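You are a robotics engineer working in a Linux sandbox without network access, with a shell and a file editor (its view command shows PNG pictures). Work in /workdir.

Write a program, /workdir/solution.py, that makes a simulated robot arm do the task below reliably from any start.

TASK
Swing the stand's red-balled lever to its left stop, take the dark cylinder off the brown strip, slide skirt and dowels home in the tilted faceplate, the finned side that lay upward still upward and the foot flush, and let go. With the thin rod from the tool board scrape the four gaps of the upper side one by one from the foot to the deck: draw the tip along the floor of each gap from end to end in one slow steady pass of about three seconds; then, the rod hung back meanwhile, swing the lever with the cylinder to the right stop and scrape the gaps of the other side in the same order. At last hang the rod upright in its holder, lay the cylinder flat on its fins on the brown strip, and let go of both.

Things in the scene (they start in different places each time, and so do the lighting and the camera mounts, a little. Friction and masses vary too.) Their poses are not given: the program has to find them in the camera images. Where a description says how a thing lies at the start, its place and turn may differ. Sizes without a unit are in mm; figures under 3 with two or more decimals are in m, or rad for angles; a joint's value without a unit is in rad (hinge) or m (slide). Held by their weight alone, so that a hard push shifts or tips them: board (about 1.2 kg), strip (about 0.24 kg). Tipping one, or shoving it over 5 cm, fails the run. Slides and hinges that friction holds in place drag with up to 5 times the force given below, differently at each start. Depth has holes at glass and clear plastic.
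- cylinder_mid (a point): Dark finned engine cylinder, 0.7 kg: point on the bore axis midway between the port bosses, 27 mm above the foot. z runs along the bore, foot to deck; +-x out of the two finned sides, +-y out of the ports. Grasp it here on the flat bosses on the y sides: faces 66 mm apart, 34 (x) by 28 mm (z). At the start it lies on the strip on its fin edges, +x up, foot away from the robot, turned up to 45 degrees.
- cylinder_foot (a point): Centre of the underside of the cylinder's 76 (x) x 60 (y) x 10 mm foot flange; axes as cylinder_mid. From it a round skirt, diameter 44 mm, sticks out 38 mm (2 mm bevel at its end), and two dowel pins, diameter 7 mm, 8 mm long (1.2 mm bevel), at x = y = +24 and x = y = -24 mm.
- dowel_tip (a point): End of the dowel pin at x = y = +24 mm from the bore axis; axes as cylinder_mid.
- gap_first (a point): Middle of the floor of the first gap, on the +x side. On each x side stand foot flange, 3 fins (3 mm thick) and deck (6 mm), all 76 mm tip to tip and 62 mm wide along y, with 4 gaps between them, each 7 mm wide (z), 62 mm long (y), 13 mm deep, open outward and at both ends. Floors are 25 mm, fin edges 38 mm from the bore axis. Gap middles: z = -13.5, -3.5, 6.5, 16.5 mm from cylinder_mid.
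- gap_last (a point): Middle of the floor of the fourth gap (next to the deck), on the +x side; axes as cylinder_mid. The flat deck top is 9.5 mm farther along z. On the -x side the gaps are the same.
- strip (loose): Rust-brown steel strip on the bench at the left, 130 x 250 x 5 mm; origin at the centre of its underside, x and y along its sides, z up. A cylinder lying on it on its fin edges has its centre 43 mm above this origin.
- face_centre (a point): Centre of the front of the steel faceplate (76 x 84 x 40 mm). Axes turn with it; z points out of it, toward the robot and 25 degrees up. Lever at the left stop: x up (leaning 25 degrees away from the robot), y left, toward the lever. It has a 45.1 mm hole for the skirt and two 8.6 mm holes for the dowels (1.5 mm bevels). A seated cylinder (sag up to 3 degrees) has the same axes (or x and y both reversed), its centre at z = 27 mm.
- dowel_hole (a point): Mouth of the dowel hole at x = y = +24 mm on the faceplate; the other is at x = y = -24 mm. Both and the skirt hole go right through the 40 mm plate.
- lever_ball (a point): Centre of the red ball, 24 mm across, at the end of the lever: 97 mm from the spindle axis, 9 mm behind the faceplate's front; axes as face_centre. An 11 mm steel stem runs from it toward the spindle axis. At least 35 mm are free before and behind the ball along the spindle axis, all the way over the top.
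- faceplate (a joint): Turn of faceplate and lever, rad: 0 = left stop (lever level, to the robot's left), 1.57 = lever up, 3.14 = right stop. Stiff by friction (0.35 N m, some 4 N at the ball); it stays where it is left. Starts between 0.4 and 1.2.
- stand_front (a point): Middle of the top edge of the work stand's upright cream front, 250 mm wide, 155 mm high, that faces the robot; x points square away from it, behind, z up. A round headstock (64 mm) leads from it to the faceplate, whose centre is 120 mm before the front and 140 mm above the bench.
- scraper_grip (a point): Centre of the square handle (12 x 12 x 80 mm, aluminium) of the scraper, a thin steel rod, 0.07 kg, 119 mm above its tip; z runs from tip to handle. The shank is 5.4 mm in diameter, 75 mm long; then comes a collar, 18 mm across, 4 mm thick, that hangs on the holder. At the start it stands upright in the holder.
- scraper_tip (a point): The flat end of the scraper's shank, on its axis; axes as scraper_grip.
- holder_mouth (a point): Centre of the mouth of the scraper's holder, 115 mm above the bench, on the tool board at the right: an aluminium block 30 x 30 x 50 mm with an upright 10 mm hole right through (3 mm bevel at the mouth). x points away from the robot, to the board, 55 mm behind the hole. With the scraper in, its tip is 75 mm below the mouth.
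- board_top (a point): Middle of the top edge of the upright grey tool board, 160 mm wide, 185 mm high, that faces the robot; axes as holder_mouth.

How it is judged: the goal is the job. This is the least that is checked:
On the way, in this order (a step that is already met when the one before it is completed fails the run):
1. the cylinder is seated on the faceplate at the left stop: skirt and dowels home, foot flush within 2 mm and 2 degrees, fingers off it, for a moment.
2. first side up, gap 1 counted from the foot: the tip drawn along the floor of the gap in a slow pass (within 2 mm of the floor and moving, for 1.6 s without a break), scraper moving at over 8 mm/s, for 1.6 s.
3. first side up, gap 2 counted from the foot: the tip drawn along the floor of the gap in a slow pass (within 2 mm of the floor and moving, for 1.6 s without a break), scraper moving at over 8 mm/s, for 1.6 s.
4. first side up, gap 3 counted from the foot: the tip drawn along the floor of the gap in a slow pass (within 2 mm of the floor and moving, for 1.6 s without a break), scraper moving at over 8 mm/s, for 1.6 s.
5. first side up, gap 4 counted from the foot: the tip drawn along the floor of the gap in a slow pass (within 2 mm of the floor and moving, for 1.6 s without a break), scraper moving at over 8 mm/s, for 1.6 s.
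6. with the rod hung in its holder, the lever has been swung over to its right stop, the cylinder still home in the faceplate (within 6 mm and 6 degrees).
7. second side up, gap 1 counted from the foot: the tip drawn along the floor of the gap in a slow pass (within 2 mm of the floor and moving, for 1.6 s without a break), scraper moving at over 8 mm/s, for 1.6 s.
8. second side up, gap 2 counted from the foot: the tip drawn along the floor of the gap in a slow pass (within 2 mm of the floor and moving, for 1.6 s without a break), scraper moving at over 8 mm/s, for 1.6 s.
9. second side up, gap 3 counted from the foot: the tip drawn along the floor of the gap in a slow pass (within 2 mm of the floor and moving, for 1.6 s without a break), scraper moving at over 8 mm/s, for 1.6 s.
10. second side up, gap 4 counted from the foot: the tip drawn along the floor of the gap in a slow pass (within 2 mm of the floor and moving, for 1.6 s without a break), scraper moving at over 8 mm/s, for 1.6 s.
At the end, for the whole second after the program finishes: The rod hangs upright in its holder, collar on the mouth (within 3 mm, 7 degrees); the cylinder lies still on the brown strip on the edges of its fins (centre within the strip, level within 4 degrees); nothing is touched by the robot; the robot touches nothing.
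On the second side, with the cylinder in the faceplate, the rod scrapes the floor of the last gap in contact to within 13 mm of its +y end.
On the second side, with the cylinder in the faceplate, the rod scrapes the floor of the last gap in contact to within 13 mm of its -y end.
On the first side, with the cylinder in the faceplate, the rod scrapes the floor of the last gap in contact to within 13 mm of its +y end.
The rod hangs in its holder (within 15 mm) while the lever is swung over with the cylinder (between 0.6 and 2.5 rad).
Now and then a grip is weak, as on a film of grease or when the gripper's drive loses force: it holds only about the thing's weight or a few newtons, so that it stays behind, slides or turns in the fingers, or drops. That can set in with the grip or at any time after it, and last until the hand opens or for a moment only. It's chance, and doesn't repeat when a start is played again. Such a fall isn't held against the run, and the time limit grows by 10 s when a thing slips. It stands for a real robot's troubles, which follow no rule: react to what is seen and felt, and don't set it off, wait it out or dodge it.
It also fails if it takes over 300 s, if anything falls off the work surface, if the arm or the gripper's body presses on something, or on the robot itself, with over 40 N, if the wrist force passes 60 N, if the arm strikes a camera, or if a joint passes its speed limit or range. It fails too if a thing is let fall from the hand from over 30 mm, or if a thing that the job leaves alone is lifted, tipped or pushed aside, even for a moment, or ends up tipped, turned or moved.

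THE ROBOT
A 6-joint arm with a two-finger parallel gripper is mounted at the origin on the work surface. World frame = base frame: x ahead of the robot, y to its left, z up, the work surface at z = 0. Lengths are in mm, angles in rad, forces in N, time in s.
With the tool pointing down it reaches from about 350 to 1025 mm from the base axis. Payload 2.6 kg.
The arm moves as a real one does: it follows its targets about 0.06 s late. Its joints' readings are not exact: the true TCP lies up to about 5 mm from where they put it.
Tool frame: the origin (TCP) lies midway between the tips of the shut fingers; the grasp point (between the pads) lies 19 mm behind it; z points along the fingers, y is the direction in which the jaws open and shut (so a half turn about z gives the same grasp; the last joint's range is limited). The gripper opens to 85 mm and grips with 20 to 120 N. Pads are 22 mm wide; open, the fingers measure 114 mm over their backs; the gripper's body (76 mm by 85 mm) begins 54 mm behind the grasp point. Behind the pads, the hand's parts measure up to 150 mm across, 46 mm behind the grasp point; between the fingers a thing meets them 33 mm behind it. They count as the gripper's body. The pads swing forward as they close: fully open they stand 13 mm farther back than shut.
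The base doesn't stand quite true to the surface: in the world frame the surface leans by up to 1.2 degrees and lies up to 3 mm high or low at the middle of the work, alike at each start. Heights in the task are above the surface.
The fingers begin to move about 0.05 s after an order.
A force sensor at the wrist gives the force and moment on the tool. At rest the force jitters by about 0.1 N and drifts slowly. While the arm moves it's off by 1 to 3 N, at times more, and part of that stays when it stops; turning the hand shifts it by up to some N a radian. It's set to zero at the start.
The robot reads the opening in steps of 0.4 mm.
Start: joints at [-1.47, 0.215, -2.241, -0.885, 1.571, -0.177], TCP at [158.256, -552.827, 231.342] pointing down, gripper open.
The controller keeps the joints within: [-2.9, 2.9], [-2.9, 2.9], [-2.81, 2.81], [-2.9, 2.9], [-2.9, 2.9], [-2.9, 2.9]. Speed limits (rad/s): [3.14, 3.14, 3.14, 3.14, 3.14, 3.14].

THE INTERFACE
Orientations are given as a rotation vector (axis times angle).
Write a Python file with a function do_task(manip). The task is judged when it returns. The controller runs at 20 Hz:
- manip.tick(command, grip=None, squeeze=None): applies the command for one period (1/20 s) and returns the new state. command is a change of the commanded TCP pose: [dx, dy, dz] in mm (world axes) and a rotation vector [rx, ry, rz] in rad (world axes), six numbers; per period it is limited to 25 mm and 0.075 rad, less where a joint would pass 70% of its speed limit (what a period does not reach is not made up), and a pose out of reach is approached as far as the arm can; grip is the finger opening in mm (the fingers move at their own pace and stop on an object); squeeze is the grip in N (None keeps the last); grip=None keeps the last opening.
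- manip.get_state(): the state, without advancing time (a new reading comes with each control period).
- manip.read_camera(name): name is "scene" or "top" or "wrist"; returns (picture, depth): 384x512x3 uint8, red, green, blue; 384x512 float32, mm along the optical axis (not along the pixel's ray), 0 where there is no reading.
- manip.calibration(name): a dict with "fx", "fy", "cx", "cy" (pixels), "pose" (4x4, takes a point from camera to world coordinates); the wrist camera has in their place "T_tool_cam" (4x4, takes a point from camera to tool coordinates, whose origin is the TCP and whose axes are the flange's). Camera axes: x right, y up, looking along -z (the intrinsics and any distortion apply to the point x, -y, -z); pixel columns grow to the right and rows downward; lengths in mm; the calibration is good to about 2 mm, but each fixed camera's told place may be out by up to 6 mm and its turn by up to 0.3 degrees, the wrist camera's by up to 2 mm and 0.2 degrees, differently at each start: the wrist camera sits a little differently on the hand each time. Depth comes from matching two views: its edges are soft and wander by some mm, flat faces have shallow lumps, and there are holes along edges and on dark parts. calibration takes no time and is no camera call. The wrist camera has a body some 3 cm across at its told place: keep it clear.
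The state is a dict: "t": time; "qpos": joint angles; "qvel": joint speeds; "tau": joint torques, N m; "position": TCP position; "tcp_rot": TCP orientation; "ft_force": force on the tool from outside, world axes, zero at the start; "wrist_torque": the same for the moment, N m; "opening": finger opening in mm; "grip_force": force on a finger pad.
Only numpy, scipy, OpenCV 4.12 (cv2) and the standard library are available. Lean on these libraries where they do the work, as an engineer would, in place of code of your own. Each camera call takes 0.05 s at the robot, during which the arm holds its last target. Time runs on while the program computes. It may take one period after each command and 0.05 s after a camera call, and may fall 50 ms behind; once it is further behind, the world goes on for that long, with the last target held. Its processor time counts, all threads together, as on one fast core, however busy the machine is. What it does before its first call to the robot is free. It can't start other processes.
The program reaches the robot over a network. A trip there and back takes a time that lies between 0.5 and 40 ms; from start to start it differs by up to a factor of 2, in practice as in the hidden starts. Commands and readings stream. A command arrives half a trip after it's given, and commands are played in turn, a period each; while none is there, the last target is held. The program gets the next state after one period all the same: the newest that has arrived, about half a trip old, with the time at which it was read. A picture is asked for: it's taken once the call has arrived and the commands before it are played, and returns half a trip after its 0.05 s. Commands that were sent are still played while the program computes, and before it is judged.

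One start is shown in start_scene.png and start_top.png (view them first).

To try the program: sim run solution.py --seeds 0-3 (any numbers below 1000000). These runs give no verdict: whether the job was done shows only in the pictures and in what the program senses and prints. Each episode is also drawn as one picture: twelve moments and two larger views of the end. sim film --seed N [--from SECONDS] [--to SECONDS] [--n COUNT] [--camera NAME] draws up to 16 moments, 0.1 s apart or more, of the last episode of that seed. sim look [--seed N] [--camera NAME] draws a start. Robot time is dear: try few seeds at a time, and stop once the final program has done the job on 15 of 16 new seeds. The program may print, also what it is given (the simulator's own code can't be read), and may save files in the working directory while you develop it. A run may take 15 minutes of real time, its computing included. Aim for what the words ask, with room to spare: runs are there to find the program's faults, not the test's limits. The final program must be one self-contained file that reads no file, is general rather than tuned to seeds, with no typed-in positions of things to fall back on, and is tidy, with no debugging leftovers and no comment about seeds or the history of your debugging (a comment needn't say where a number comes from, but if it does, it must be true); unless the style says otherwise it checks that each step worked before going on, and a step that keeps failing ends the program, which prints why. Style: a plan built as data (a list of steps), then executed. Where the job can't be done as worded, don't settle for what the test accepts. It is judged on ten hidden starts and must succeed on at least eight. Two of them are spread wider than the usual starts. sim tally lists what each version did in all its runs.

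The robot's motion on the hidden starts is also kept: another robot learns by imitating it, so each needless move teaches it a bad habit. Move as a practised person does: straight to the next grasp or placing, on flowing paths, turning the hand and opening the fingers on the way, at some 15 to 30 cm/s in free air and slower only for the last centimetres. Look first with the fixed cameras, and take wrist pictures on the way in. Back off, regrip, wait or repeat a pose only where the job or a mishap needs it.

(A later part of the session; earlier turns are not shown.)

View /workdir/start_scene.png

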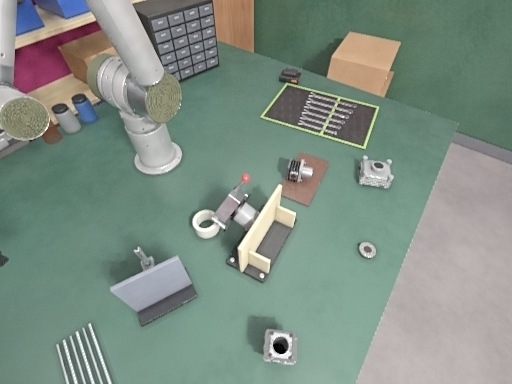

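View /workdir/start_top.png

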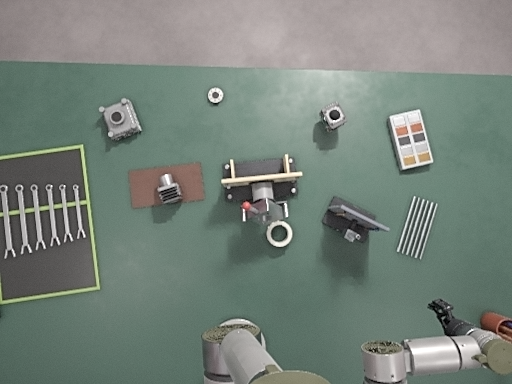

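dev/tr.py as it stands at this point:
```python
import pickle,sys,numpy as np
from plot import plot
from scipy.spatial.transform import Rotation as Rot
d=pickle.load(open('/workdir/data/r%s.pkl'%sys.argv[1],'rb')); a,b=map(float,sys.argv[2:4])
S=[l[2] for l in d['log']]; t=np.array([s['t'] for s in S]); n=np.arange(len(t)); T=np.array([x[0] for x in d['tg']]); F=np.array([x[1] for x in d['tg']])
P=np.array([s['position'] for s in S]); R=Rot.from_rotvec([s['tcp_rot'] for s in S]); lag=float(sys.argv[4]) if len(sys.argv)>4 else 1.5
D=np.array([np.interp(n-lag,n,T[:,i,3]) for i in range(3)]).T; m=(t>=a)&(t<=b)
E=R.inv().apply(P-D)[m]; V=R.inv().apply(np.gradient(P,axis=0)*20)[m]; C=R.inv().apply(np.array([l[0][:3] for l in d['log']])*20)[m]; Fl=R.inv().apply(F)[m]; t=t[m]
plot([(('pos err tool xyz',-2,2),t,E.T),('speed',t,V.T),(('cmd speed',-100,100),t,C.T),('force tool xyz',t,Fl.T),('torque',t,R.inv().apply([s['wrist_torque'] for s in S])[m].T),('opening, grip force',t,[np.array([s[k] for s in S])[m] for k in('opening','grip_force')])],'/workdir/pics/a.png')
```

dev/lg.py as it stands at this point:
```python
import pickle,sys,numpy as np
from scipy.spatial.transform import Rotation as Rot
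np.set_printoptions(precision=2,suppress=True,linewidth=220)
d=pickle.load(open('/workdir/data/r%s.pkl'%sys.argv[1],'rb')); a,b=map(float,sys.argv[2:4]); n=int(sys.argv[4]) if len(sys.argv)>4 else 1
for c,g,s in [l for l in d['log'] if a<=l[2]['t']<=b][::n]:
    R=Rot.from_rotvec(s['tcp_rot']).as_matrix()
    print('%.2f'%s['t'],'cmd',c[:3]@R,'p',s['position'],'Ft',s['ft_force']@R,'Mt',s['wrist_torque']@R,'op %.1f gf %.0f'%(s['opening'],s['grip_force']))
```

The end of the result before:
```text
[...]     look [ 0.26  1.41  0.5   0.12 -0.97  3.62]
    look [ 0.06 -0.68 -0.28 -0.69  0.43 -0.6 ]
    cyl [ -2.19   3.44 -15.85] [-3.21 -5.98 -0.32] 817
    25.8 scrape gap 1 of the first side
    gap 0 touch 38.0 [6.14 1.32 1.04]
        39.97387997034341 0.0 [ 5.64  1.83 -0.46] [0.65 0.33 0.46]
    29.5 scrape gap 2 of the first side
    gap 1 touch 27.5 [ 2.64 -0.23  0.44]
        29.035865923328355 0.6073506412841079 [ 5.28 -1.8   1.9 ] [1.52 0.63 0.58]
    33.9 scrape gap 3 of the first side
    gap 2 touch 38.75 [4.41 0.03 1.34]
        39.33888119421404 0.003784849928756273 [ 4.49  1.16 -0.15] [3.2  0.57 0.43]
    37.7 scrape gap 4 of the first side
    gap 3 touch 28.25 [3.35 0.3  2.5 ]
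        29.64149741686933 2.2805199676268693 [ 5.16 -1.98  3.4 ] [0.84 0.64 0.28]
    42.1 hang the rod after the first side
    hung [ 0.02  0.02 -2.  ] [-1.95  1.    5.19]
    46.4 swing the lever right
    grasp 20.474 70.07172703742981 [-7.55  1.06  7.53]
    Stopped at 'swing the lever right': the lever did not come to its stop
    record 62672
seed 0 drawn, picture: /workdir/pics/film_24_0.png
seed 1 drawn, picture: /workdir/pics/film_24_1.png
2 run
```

```bash
cd /workdir/dev; python3 tr.py 62672 3 18; cp ../pics/a.png ../pics/c.png; python3 tr.py 62672 25 55; cp ../pics/a.png ../pics/d.png; cat > pics.py <<'E'
import pickle,sys,numpy as np,cv2
d=pickle.load(open('/workdir/data/r%s.pkl'%sys.argv[1],'rb'))
a=[p[1][0][...,::-1] for p in d['pics']]; a+= [a[0]*0]*(-len(a)%4)
cv2.imwrite('../pics/b.png',np.vstack([np.hstack(a[i:i+4]) for i in range(0,len(a),4)]))
E
python3 pics.py 62672; python3 lg.py 40664 7.2 10
```

View /workdir/pics/c.png

View /workdir/pics/d.png

View /workdir/pics/b.png

```text
7.20 cmd [-0.83  0.21  4.26] p [498.34 146.44 157.95] Ft [ -2.85   6.39 -16.88] Mt [-1.03  0.07  0.01] op 20.5 gf 74
7.25 cmd [-0.56  0.17  3.62] p [496.71 148.23 153.79] Ft [ -3.55   5.3  -16.19] Mt [-0.81 -0.12  0.03] op 20.5 gf 74
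7.30 cmd [-0.37  0.14  2.95] p [495.24 149.59 150.17] Ft [ -4.07   4.14 -16.08] Mt [-0.62 -0.3   0.  ] op 20.5 gf 74
7.35 cmd [-0.24  0.1   2.25] p [493.98 150.6  147.09] Ft [ -5.11   3.57 -16.84] Mt [-0.55 -0.43  0.  ] op 20.5 gf 74
7.40 cmd [-0.17  0.08  1.5 ] p [492.95 151.33 144.63] Ft [ -5.62   3.14 -16.24] Mt [-0.37 -0.54  0.  ] op 20.5 gf 74
7.45 cmd [-0.13  0.06  0.74] p [492.17 151.82 142.77] Ft [ -6.05   2.42 -15.55] Mt [-0.21 -0.62 -0.  ] op 20.5 gf 74
7.50 cmd [-0.13  0.05  0.74] p [491.65 152.12 141.57] Ft [ -6.14   1.75 -15.56] Mt [-0.15 -0.65 -0.01] op 20.5 gf 74
7.55 cmd [-0.12  0.03  0.75] p [491.41 152.25 140.96] Ft [ -5.97   2.71 -15.92] Mt [-0.38 -0.56 -0.  ] op 20.5 gf 74
7.60 cmd [-0.11  0.05  0.75] p [491.24 152.35 140.52] Ft [ -5.32   3.45 -16.  ] Mt [-0.54 -0.44 -0.  ] op 20.5 gf 74
7.65 cmd [-0.09  0.07  0.75] p [490.97 152.49 139.88] Ft [ -5.3    3.23 -15.61] Mt [-0.41 -0.5   0.  ] op 20.5 gf 74
7.70 cmd [-0.08  0.06  0.75] p [490.69 152.63 139.24] Ft [ -5.61   2.59 -15.27] Mt [-0.36 -0.52 -0.01] op 20.5 gf 74
7.75 cmd [-0.08  0.05  0.75] p [490.41 152.76 138.59] Ft [ -5.75   2.62 -15.29] Mt [-0.34 -0.54 -0.01] op 20.5 gf 74
7.80 cmd [-0.07  0.05  0.75] p [490.14 152.88 137.95] Ft [ -6.     2.41 -15.64] Mt [-0.35 -0.52 -0.  ] op 20.5 gf 74
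7.85 cmd [-0.07  0.05  0.75] p [489.87 153.02 137.32] Ft [ -5.42   2.47 -15.58] Mt [-0.25 -0.49  0.  ] op 20.5 gf 74
7.90 cmd [-0.05  0.05  0.75] p [489.58 153.14 136.64] Ft [ -5.59   2.51 -15.57] Mt [-0.24 -0.46 -0.01] op 20.5 gf 74
7.95 cmd [-0.05  0.05  0.75] p [489.26 153.27 135.93] Ft [ -5.36   1.85 -15.23] Mt [-0.18 -0.47 -0.01] op 20.5 gf 74
8.00 cmd [-0.03  0.03  0.75] p [488.98 153.38 135.27] Ft [ -5.25   2.09 -15.35] Mt [-0.2  -0.47 -0.02] op 20.5 gf 74
8.05 cmd [-0.02  0.04  0.75] p [488.7  153.47 134.63] Ft [ -5.62   1.86 -15.35] Mt [-0.21 -0.46 -0.02] op 20.5 gf 74
8.10 cmd [-0.02  0.03  0.75] p [488.41 153.58 133.95] Ft [ -5.74   1.73 -15.51] Mt [-0.1  -0.49 -0.01] op 20.5 gf 74
8.15 cmd [-0.02  0.03  0.75] p [488.11 153.68 133.27] Ft [ -5.44   1.5  -15.01] Mt [-0.07 -0.51 -0.01] op 20.5 gf 74
8.20 cmd [-0.    0.03  0.75] p [487.79 153.77 132.57] Ft [ -5.44   1.51 -15.15] Mt [-0.09 -0.51 -0.01] op 20.5 gf 74
8.25 cmd [0.01 0.03 0.75] p [487.5  153.85 131.92] Ft [ -5.08   1.8  -15.55] Mt [-0.14 -0.48 -0.01] op 20.5 gf 74
8.30 cmd [0.02 0.03 0.75] p [487.22 153.93 131.24] Ft [ -5.37   1.52 -15.17] Mt [-0.04 -0.51 -0.  ] op 20.5 gf 74
8.35 cmd [0.02 0.03 0.75] p [486.9  154.01 130.55] Ft [ -5.04   1.53 -15.17] Mt [-0.01 -0.55 -0.01] op 20.5 gf 74
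8.40 cmd [0.04 0.03 0.75] p [486.58 154.07 129.85] Ft [ -5.43   1.38 -15.05] Mt [-0.03 -0.56 -0.01] op 20.5 gf 74
8.45 cmd [0.04 0.03 0.75] p [486.3  154.14 129.19] Ft [ -5.74   1.69 -15.29] Mt [-0.06 -0.55 -0.01] op 20.5 gf 74
```

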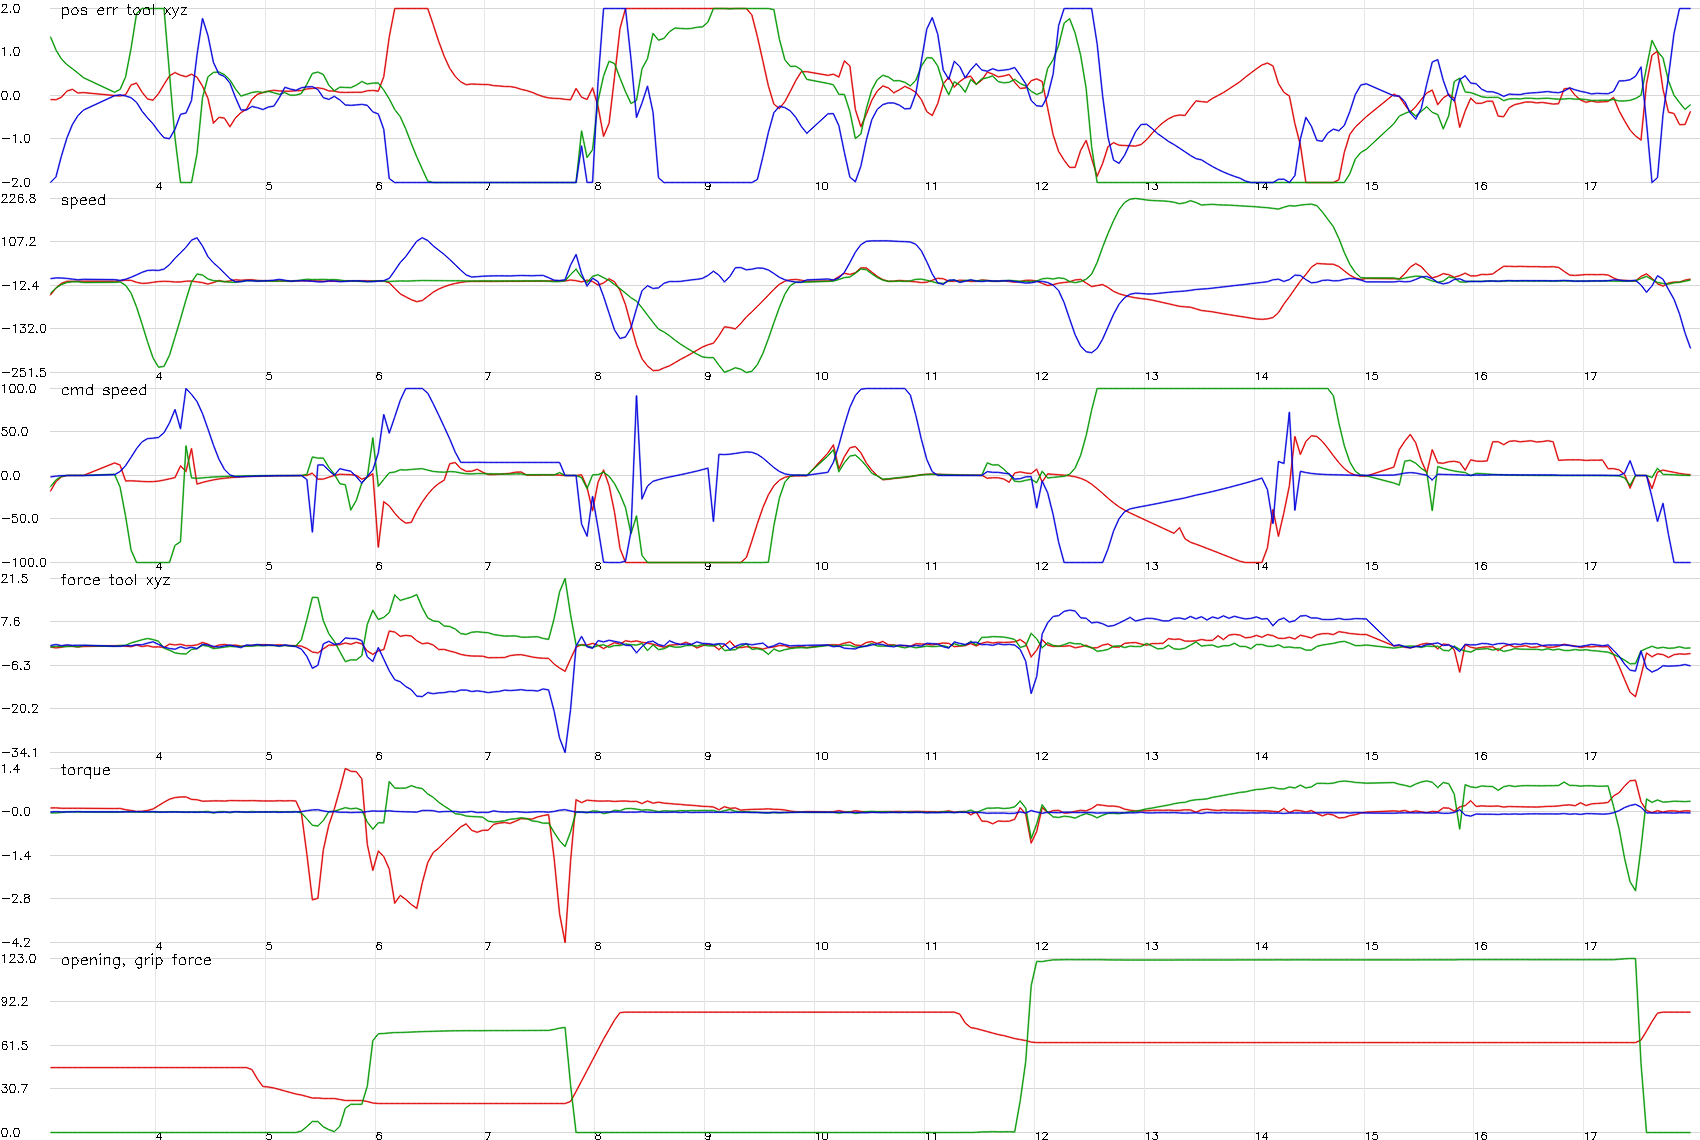

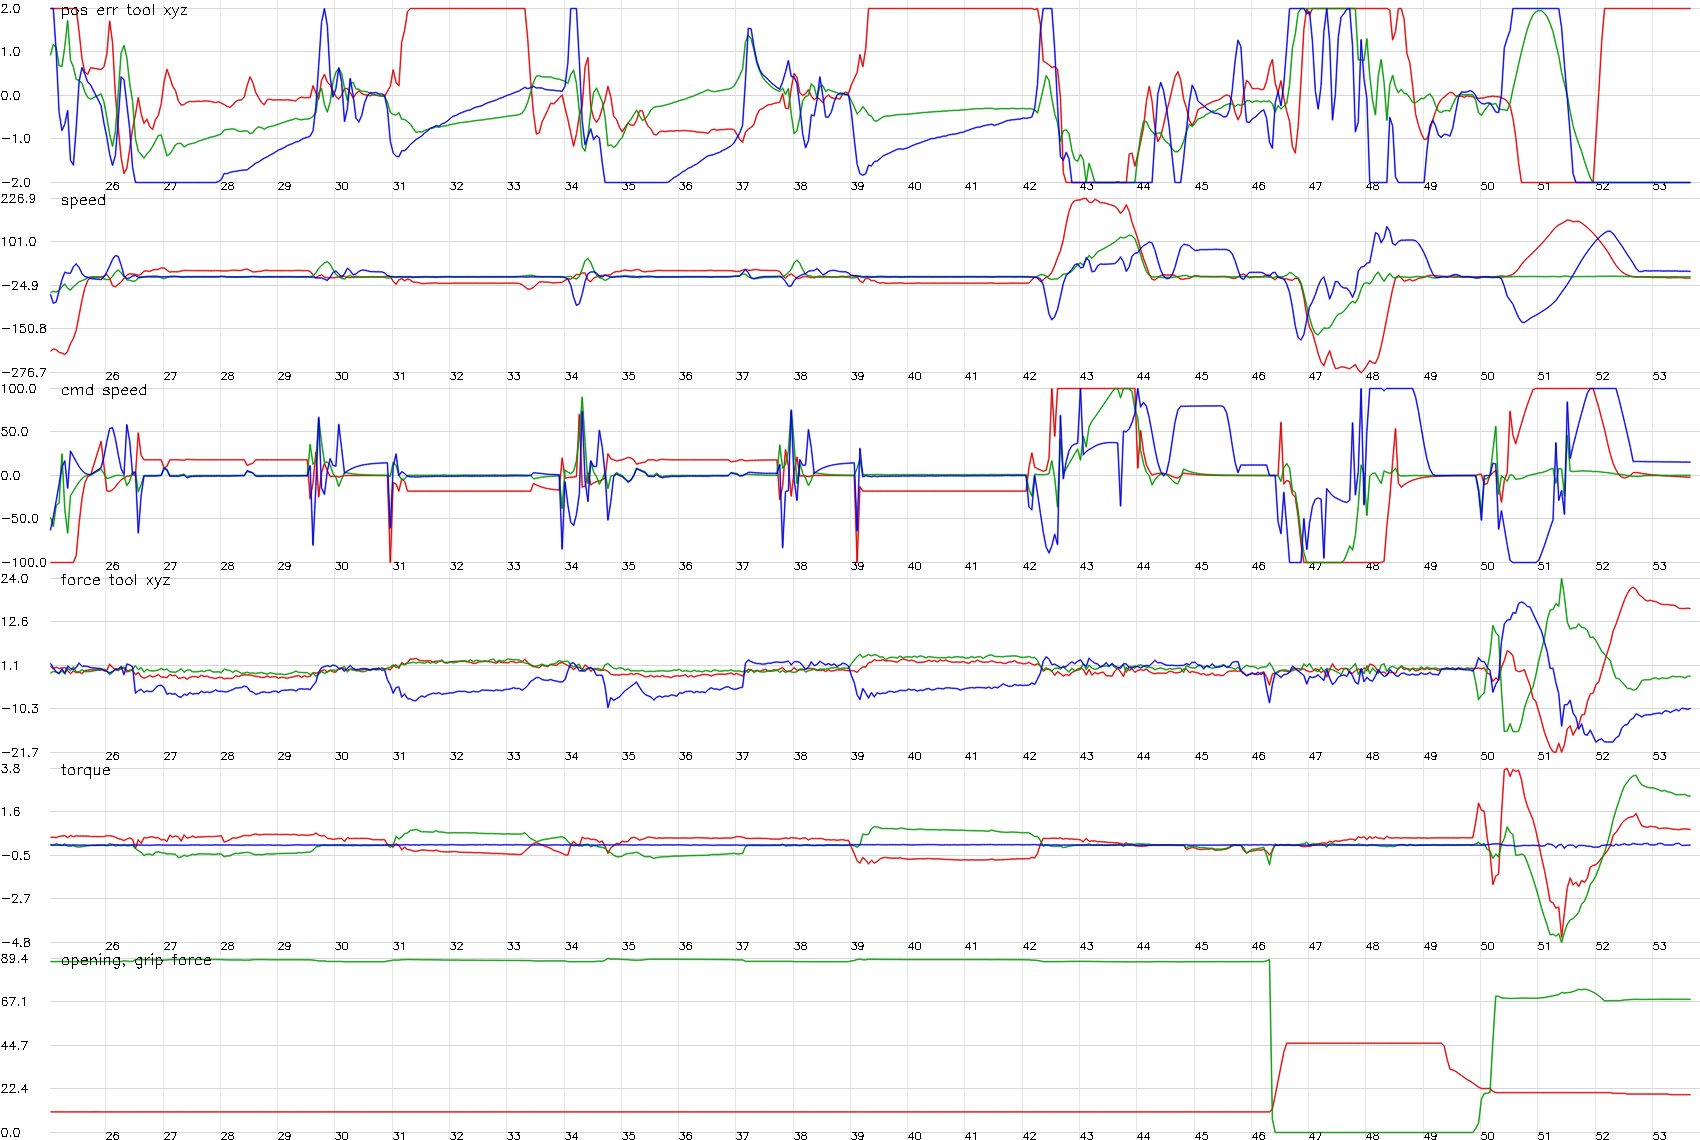

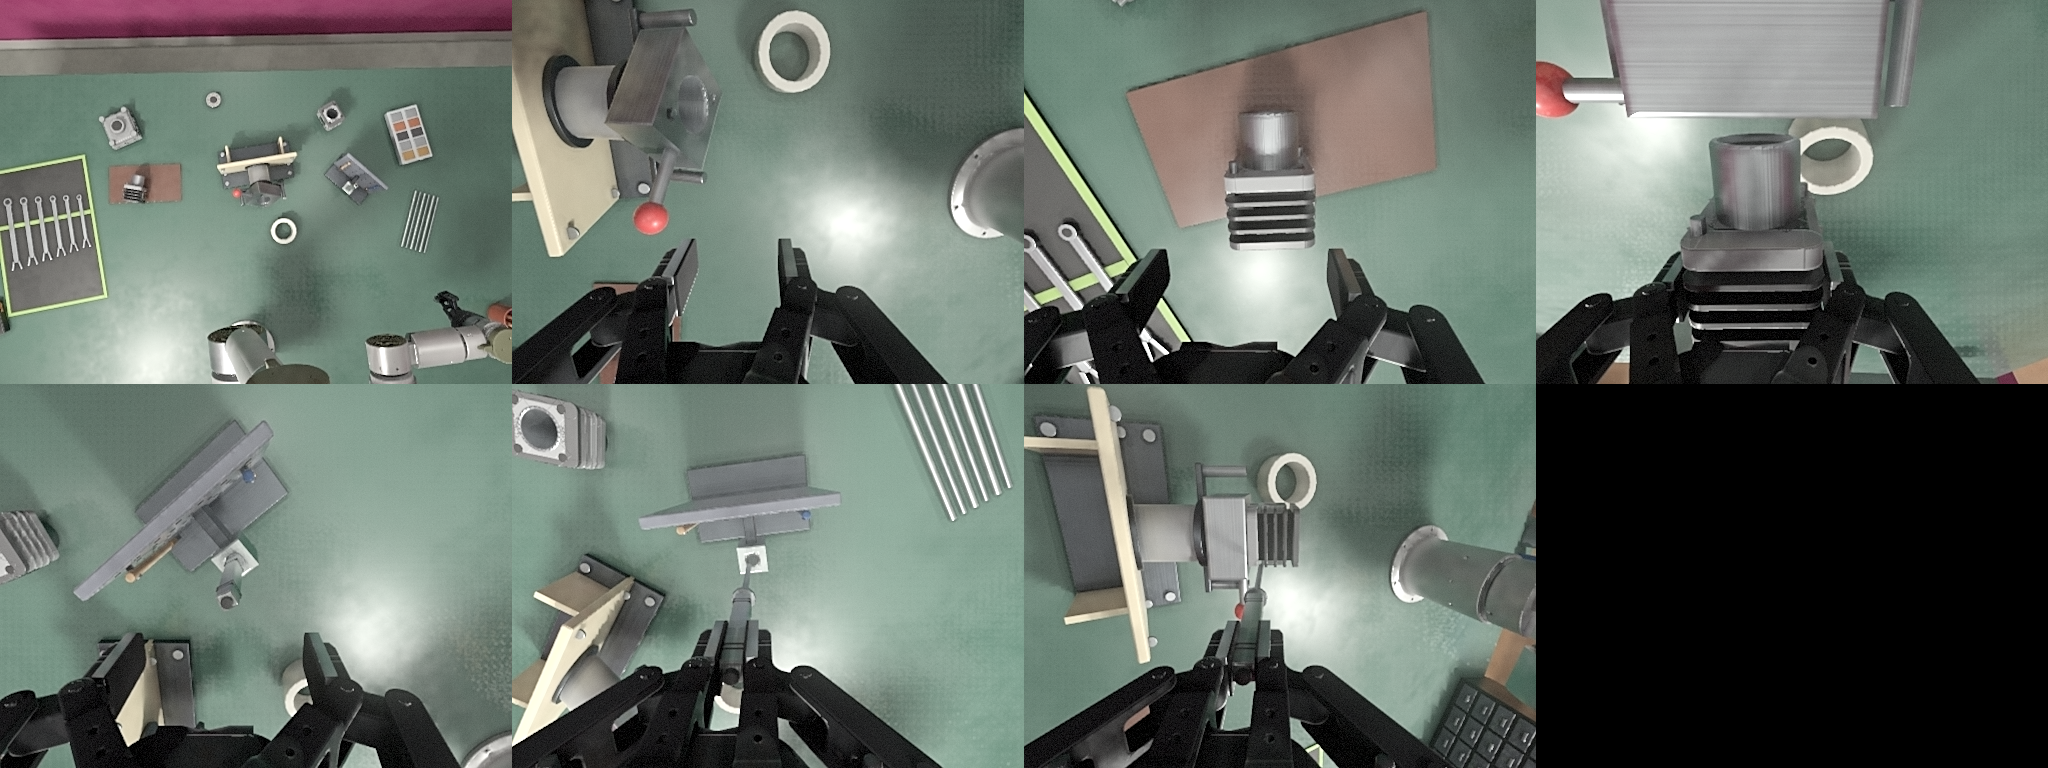

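```bash
cd /workdir/dev; python3 - <<'E'
import pickle,numpy as np,cv2
d=pickle.load(open('/workdir/data/r62672.pkl','rb'));o=[];h=[]
for i,(u,v) in ((4,(228,195)),(5,(232,205)),(6,(240,180))):
    im,dep=d['pics'][i][1]; f=lambda x,k:cv2.resize(x[v-65:v+65,u-55:u+55],None,fx=5,fy=5,interpolation=k)
    o.append(f(im[...,::-1],cv2.INTER_CUBIC)); c=cv2.applyColorMap(np.clip((dep-130)/190*255,0,255).astype(np.uint8),cv2.COLORMAP_TURBO);c[dep==0]=0; h.append(f(c,cv2.INTER_NEAREST))
cv2.imwrite('../pics/a.png',np.vstack([np.hstack(o),np.hstack(h)]))
E
```

View /workdir/pics/a.png

View /workdir/pics/film_24_1.png

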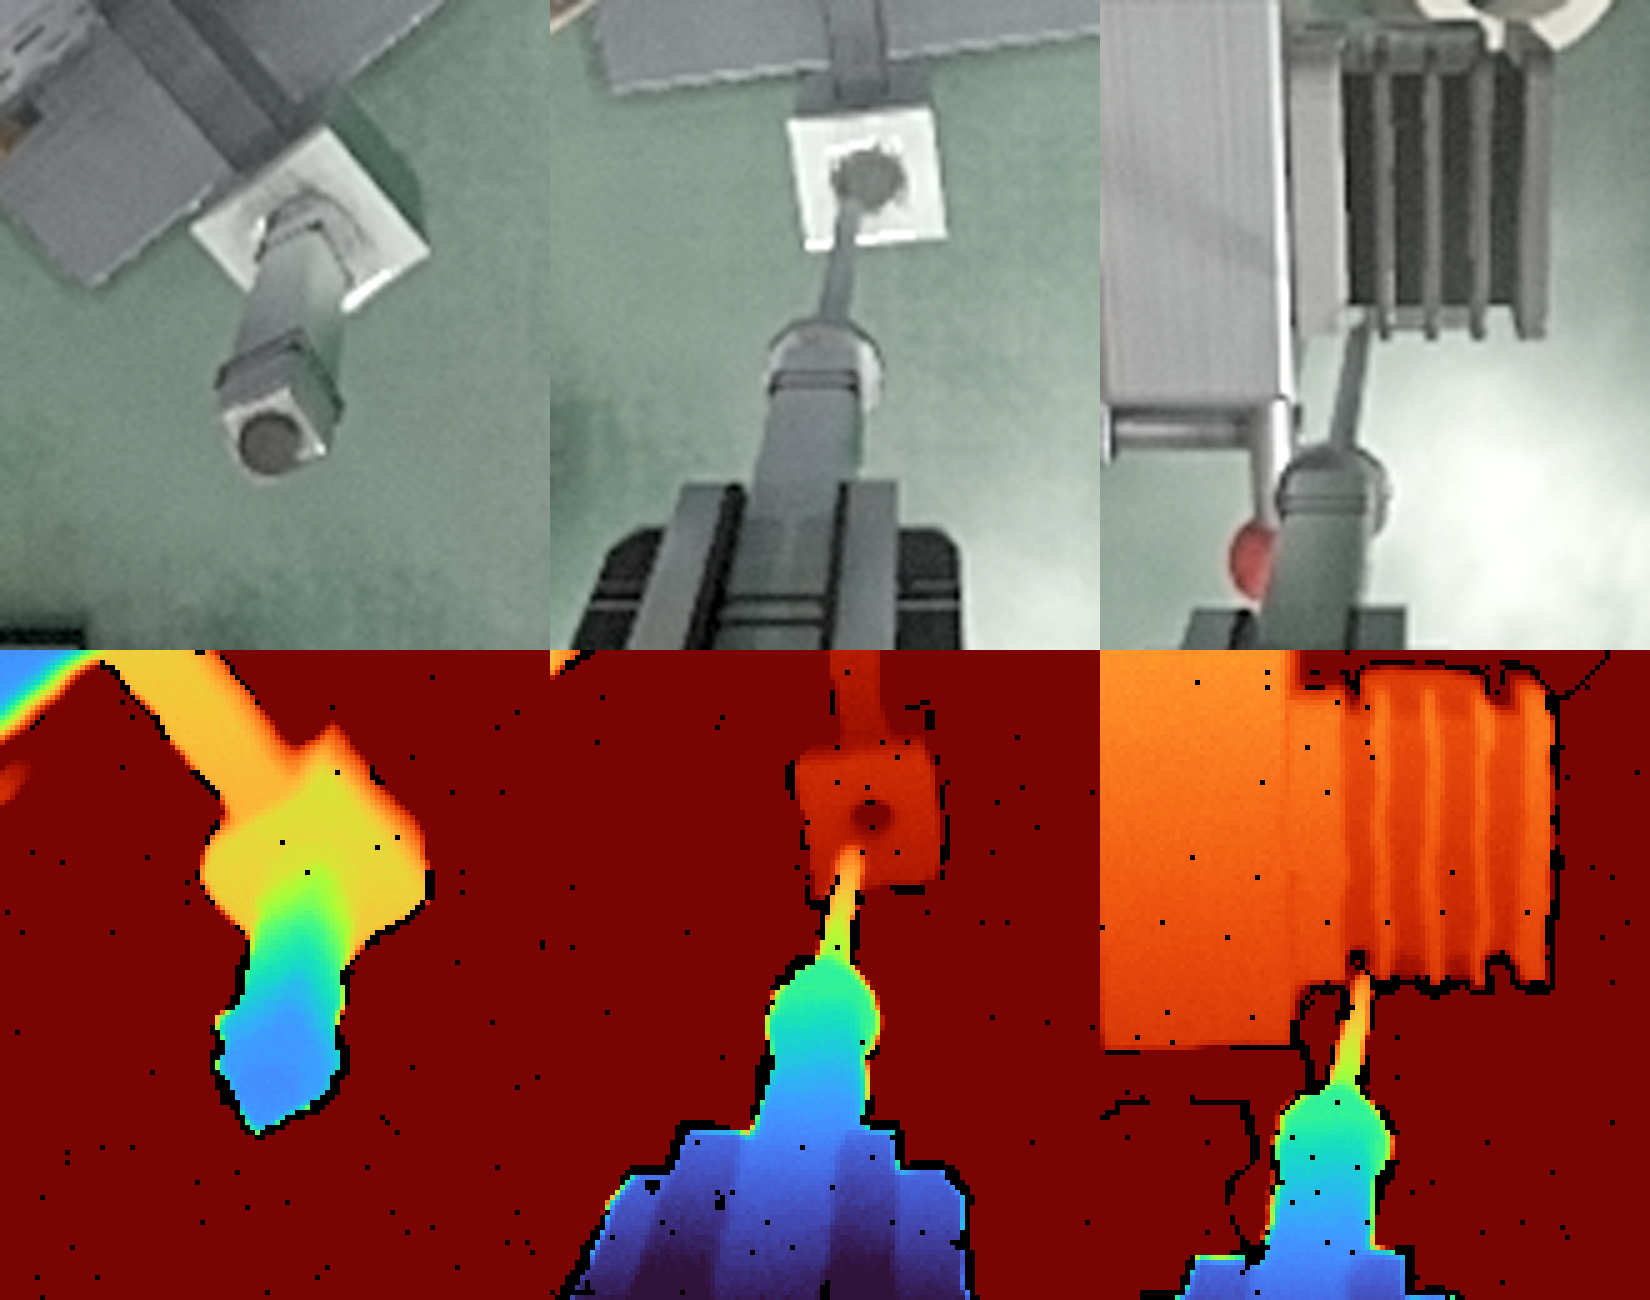

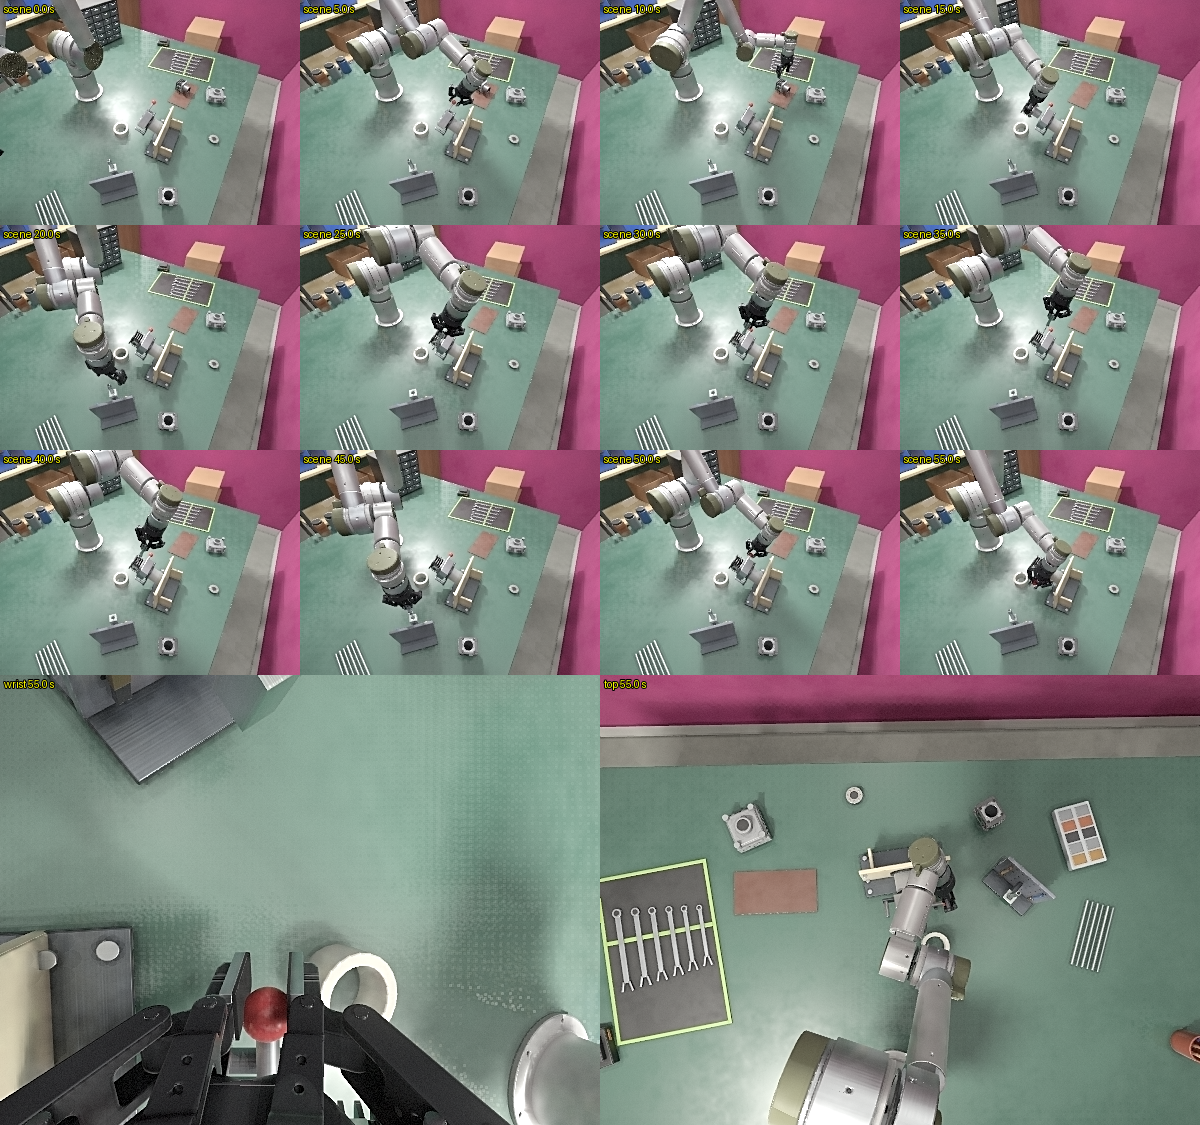

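```bash
cd /workdir; cat > dev/x1.py <<'E'

def do_task(manip):
    np.set_printoptions(precision=1,suppress=True)
    j=Job(manip); j.survey(); j.first_look(); arm=j.arm
    def ball():
        p,d=manip.read_camera('wrist'); c=manip.calibration('wrist'); v=View(p,d,c,c['T_tool_cam'])
        P=v.cloud[(v.red>1.5*v.green)&(v.depth>0)&(v.depth<220)]
        return least_squares(lambda x:np.linalg.norm(P-x,axis=1)-12,[0,0,-10.],loss='soft_l1').x
    def G(a,lean): return j.face@pose(to_world(turn(-a*Z),BALL),lean*Z)@JAWS_ALONG_BORE@pose((0,0,17))
    for stop,sq,l0,l1 in ((0.3,70,-0.2,0.5),(2.85,120,.25,.25),(0.3,35,.25,.25),(2.85,120,.8,.1),(0.3,70,.1,.8)):
        a0=j.lever; g=G(a0,l0); arm.move((g@pose((0,0,-30)),100),(g,100),grip=46); arm.settle(); arm.grasp(24,sq); b0=ball()
        off=arm.target[:3,3]-g[:3,3]; n=int(abs(stop-a0)*97/5)+8; F=[]; z=arm.state['wrist_torque']
        for i in range(1,n+1):
            u=i/n; u=u*u*(3-2*u); a=a0+(stop-a0)*u; pl=plate_frame(j.face,a); off+=arm.give(pl[:3,1:3].T,gain=.04)
            arm.step(shifted(G(a,l0+(l1-l0)*u),off)); F.append(arm.force@pl[:3,:3])
            if arm.opening<14: break
        for i in range(3): arm.step()
        b=ball(); print(stop,sq,l0,l1,'ball',b0,b,'F med',np.median(F,0),'max',np.abs(F).max(0),'off',off@j.face[:3,:3],arm.opening)
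        arm.release(46); j.lever=lever_angle(j.face,to_world(arm.measured(),b))
E
cat solution.py dev/x1.py > dev/run.py; sim run dev/run.py --seeds 1-2
```

```text
seed 1: ran (31.74 s, 0.23 s of it while the program computed)
  peaks (forces smoothed over 0.04 s; joint_speed as a share of its limit): {'wrist_N': 28.22, 'joint_speed': 0.41}
  printed:
    look [-0.3 -0.1  0.3 -1.1 -1.1  0.1]
    bench [ 0. -0.  0.] [ 0. -0.  0.] -4.130536917857437 -0.24209628722115265
    stand [-3.2  1.8  0.2] [-0.1  0.2  0. ] 37.183290220800615 27414
    grasp 20.827 70.55298328399658 [-6.4  0.7  3.4]
    0.3 70 -0.2 0.5 ball [ -0.   -2.3 -17.5] [  0.2  -1.7 -16.9] F med [ 5.6 -1.9 -1.9] max [11.1  9.  19.5] off [0.3 0.3 2.6] 20.827
    grasp 19.415000000000003 119.04257655143738 [-2.1  1.4  3.7]
    2.85 120 0.25 0.25 ball [  0.8  -1.5 -17.3] [-10.5  -1.6 -22.5] F med [-20.3   4.    1. ] max [24.9 12.7 17.6] off [ 1.7 -3.2  4.6] 19.415000000000003
    grasp 21.886000000000003 35.176060795784 [ 1.5 -0.2 -0.4]
    0.3 35 0.25 0.25 ball [ -1.3  -1.8 -17.9] [  3.7  -1.7 -18.5] F med [13.3  1.6  0. ] max [15.2 11.5 16.8] off [0.4 2.  3.3] 21.886000000000003
    grasp 19.415000000000003 119.34545874595642 [ 5.   3.  -4.7]
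    2.85 120 0.8 0.1 ball [  1.7  -1.7 -16.9] [ -6.   -1.7 -18.9] F med [-18.9  -0.1   1.9] max [20.7  4.1 10.2] off [-0.8 -0.6  4.3] 19.415000000000003
    grasp 20.827 70.47651886940002 [ 3.3 -0.5 -0.7]
    0.3 70 0.1 0.8 ball [ -0.8  -1.7 -17.8] [  4.4  -1.7 -17.6] F med [15.5  1.   2.1] max [16.9  8.2 14.2] off [-1.5  1.3  3.9] 20.827
seed 2: ran (31.5 s, 0.33 s of it while the program computed)
  peaks (forces smoothed over 0.04 s; joint_speed as a share of its limit): {'wrist_N': 24.38, 'joint_speed': 0.28}
  printed:
    look [-0.1 -0.1  0.2 -0.6 -0.8  0. ]
    bench [ 0. -0.  0.] [ 0. -0.  0.] 2.1875578907836486 -0.5934586886510038
    stand [-0.9  0.7 -0.6] [ 0.   0.2 -0. ] 50.429199796473306 23066
    grasp 20.827 70.89462161064148 [ 6.9 -0.3 -6.7]
    0.3 70 -0.2 0.5 ball [ -0.1   0.  -18.3] [  1.3  -0.1 -17.2] F med [ 7.3 -3.5 -2.2] max [11.2  5.5 18.1] off [-0.2 -0.8  1.8] 20.827
    grasp 19.415000000000003 119.64010834693909 [  6.9   1.6 -11.1]
    2.85 120 0.25 0.25 ball [  0.5  -0.3 -17.6] [ -9.5  -0.  -20.5] F med [-19.8  -0.9   3.6] max [21.6 10.3 13.2] off [-3.7 -4.2  5.9] 19.415000000000003
    grasp 22.239 30.372013449668884 [-1.5  1.8  6.2]
    0.3 35 0.25 0.25 ball [ -0.6  -0.1 -22.4] [  3.4  -0.1 -21.8] F med [12.8 -2.3  3. ] max [13.9  7.3 19. ] off [-3.9  0.4  2.5] 21.886000000000003
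    grasp 19.415000000000003 119.65636253356934 [ 5.8 -2.6 -6.4]
    2.85 120 0.8 0.1 ball [  3.2  -0.1 -17.4] [ -4.2  -0.  -17.8] F med [-18.7  -1.9   3.7] max [21.1  5.8  9.7] off [-2.6 -1.7  4.4] 19.415000000000003
    grasp 21.18 69.95973587036133 [-1.8  0.6  5.6]
    0.3 70 0.1 0.8 ball [ -0.9  -0.  -21.8] [  3.2  -0.2 -20.8] F med [14.5 -4.4  2.3] max [16.6  9.  18.5] off [-5.7 -1.1  2.4] 20.827
seed 1 drawn, picture: /workdir/pics/film_26_1.png
seed 2 drawn, picture: /workdir/pics/film_26_2.png
2 run
```

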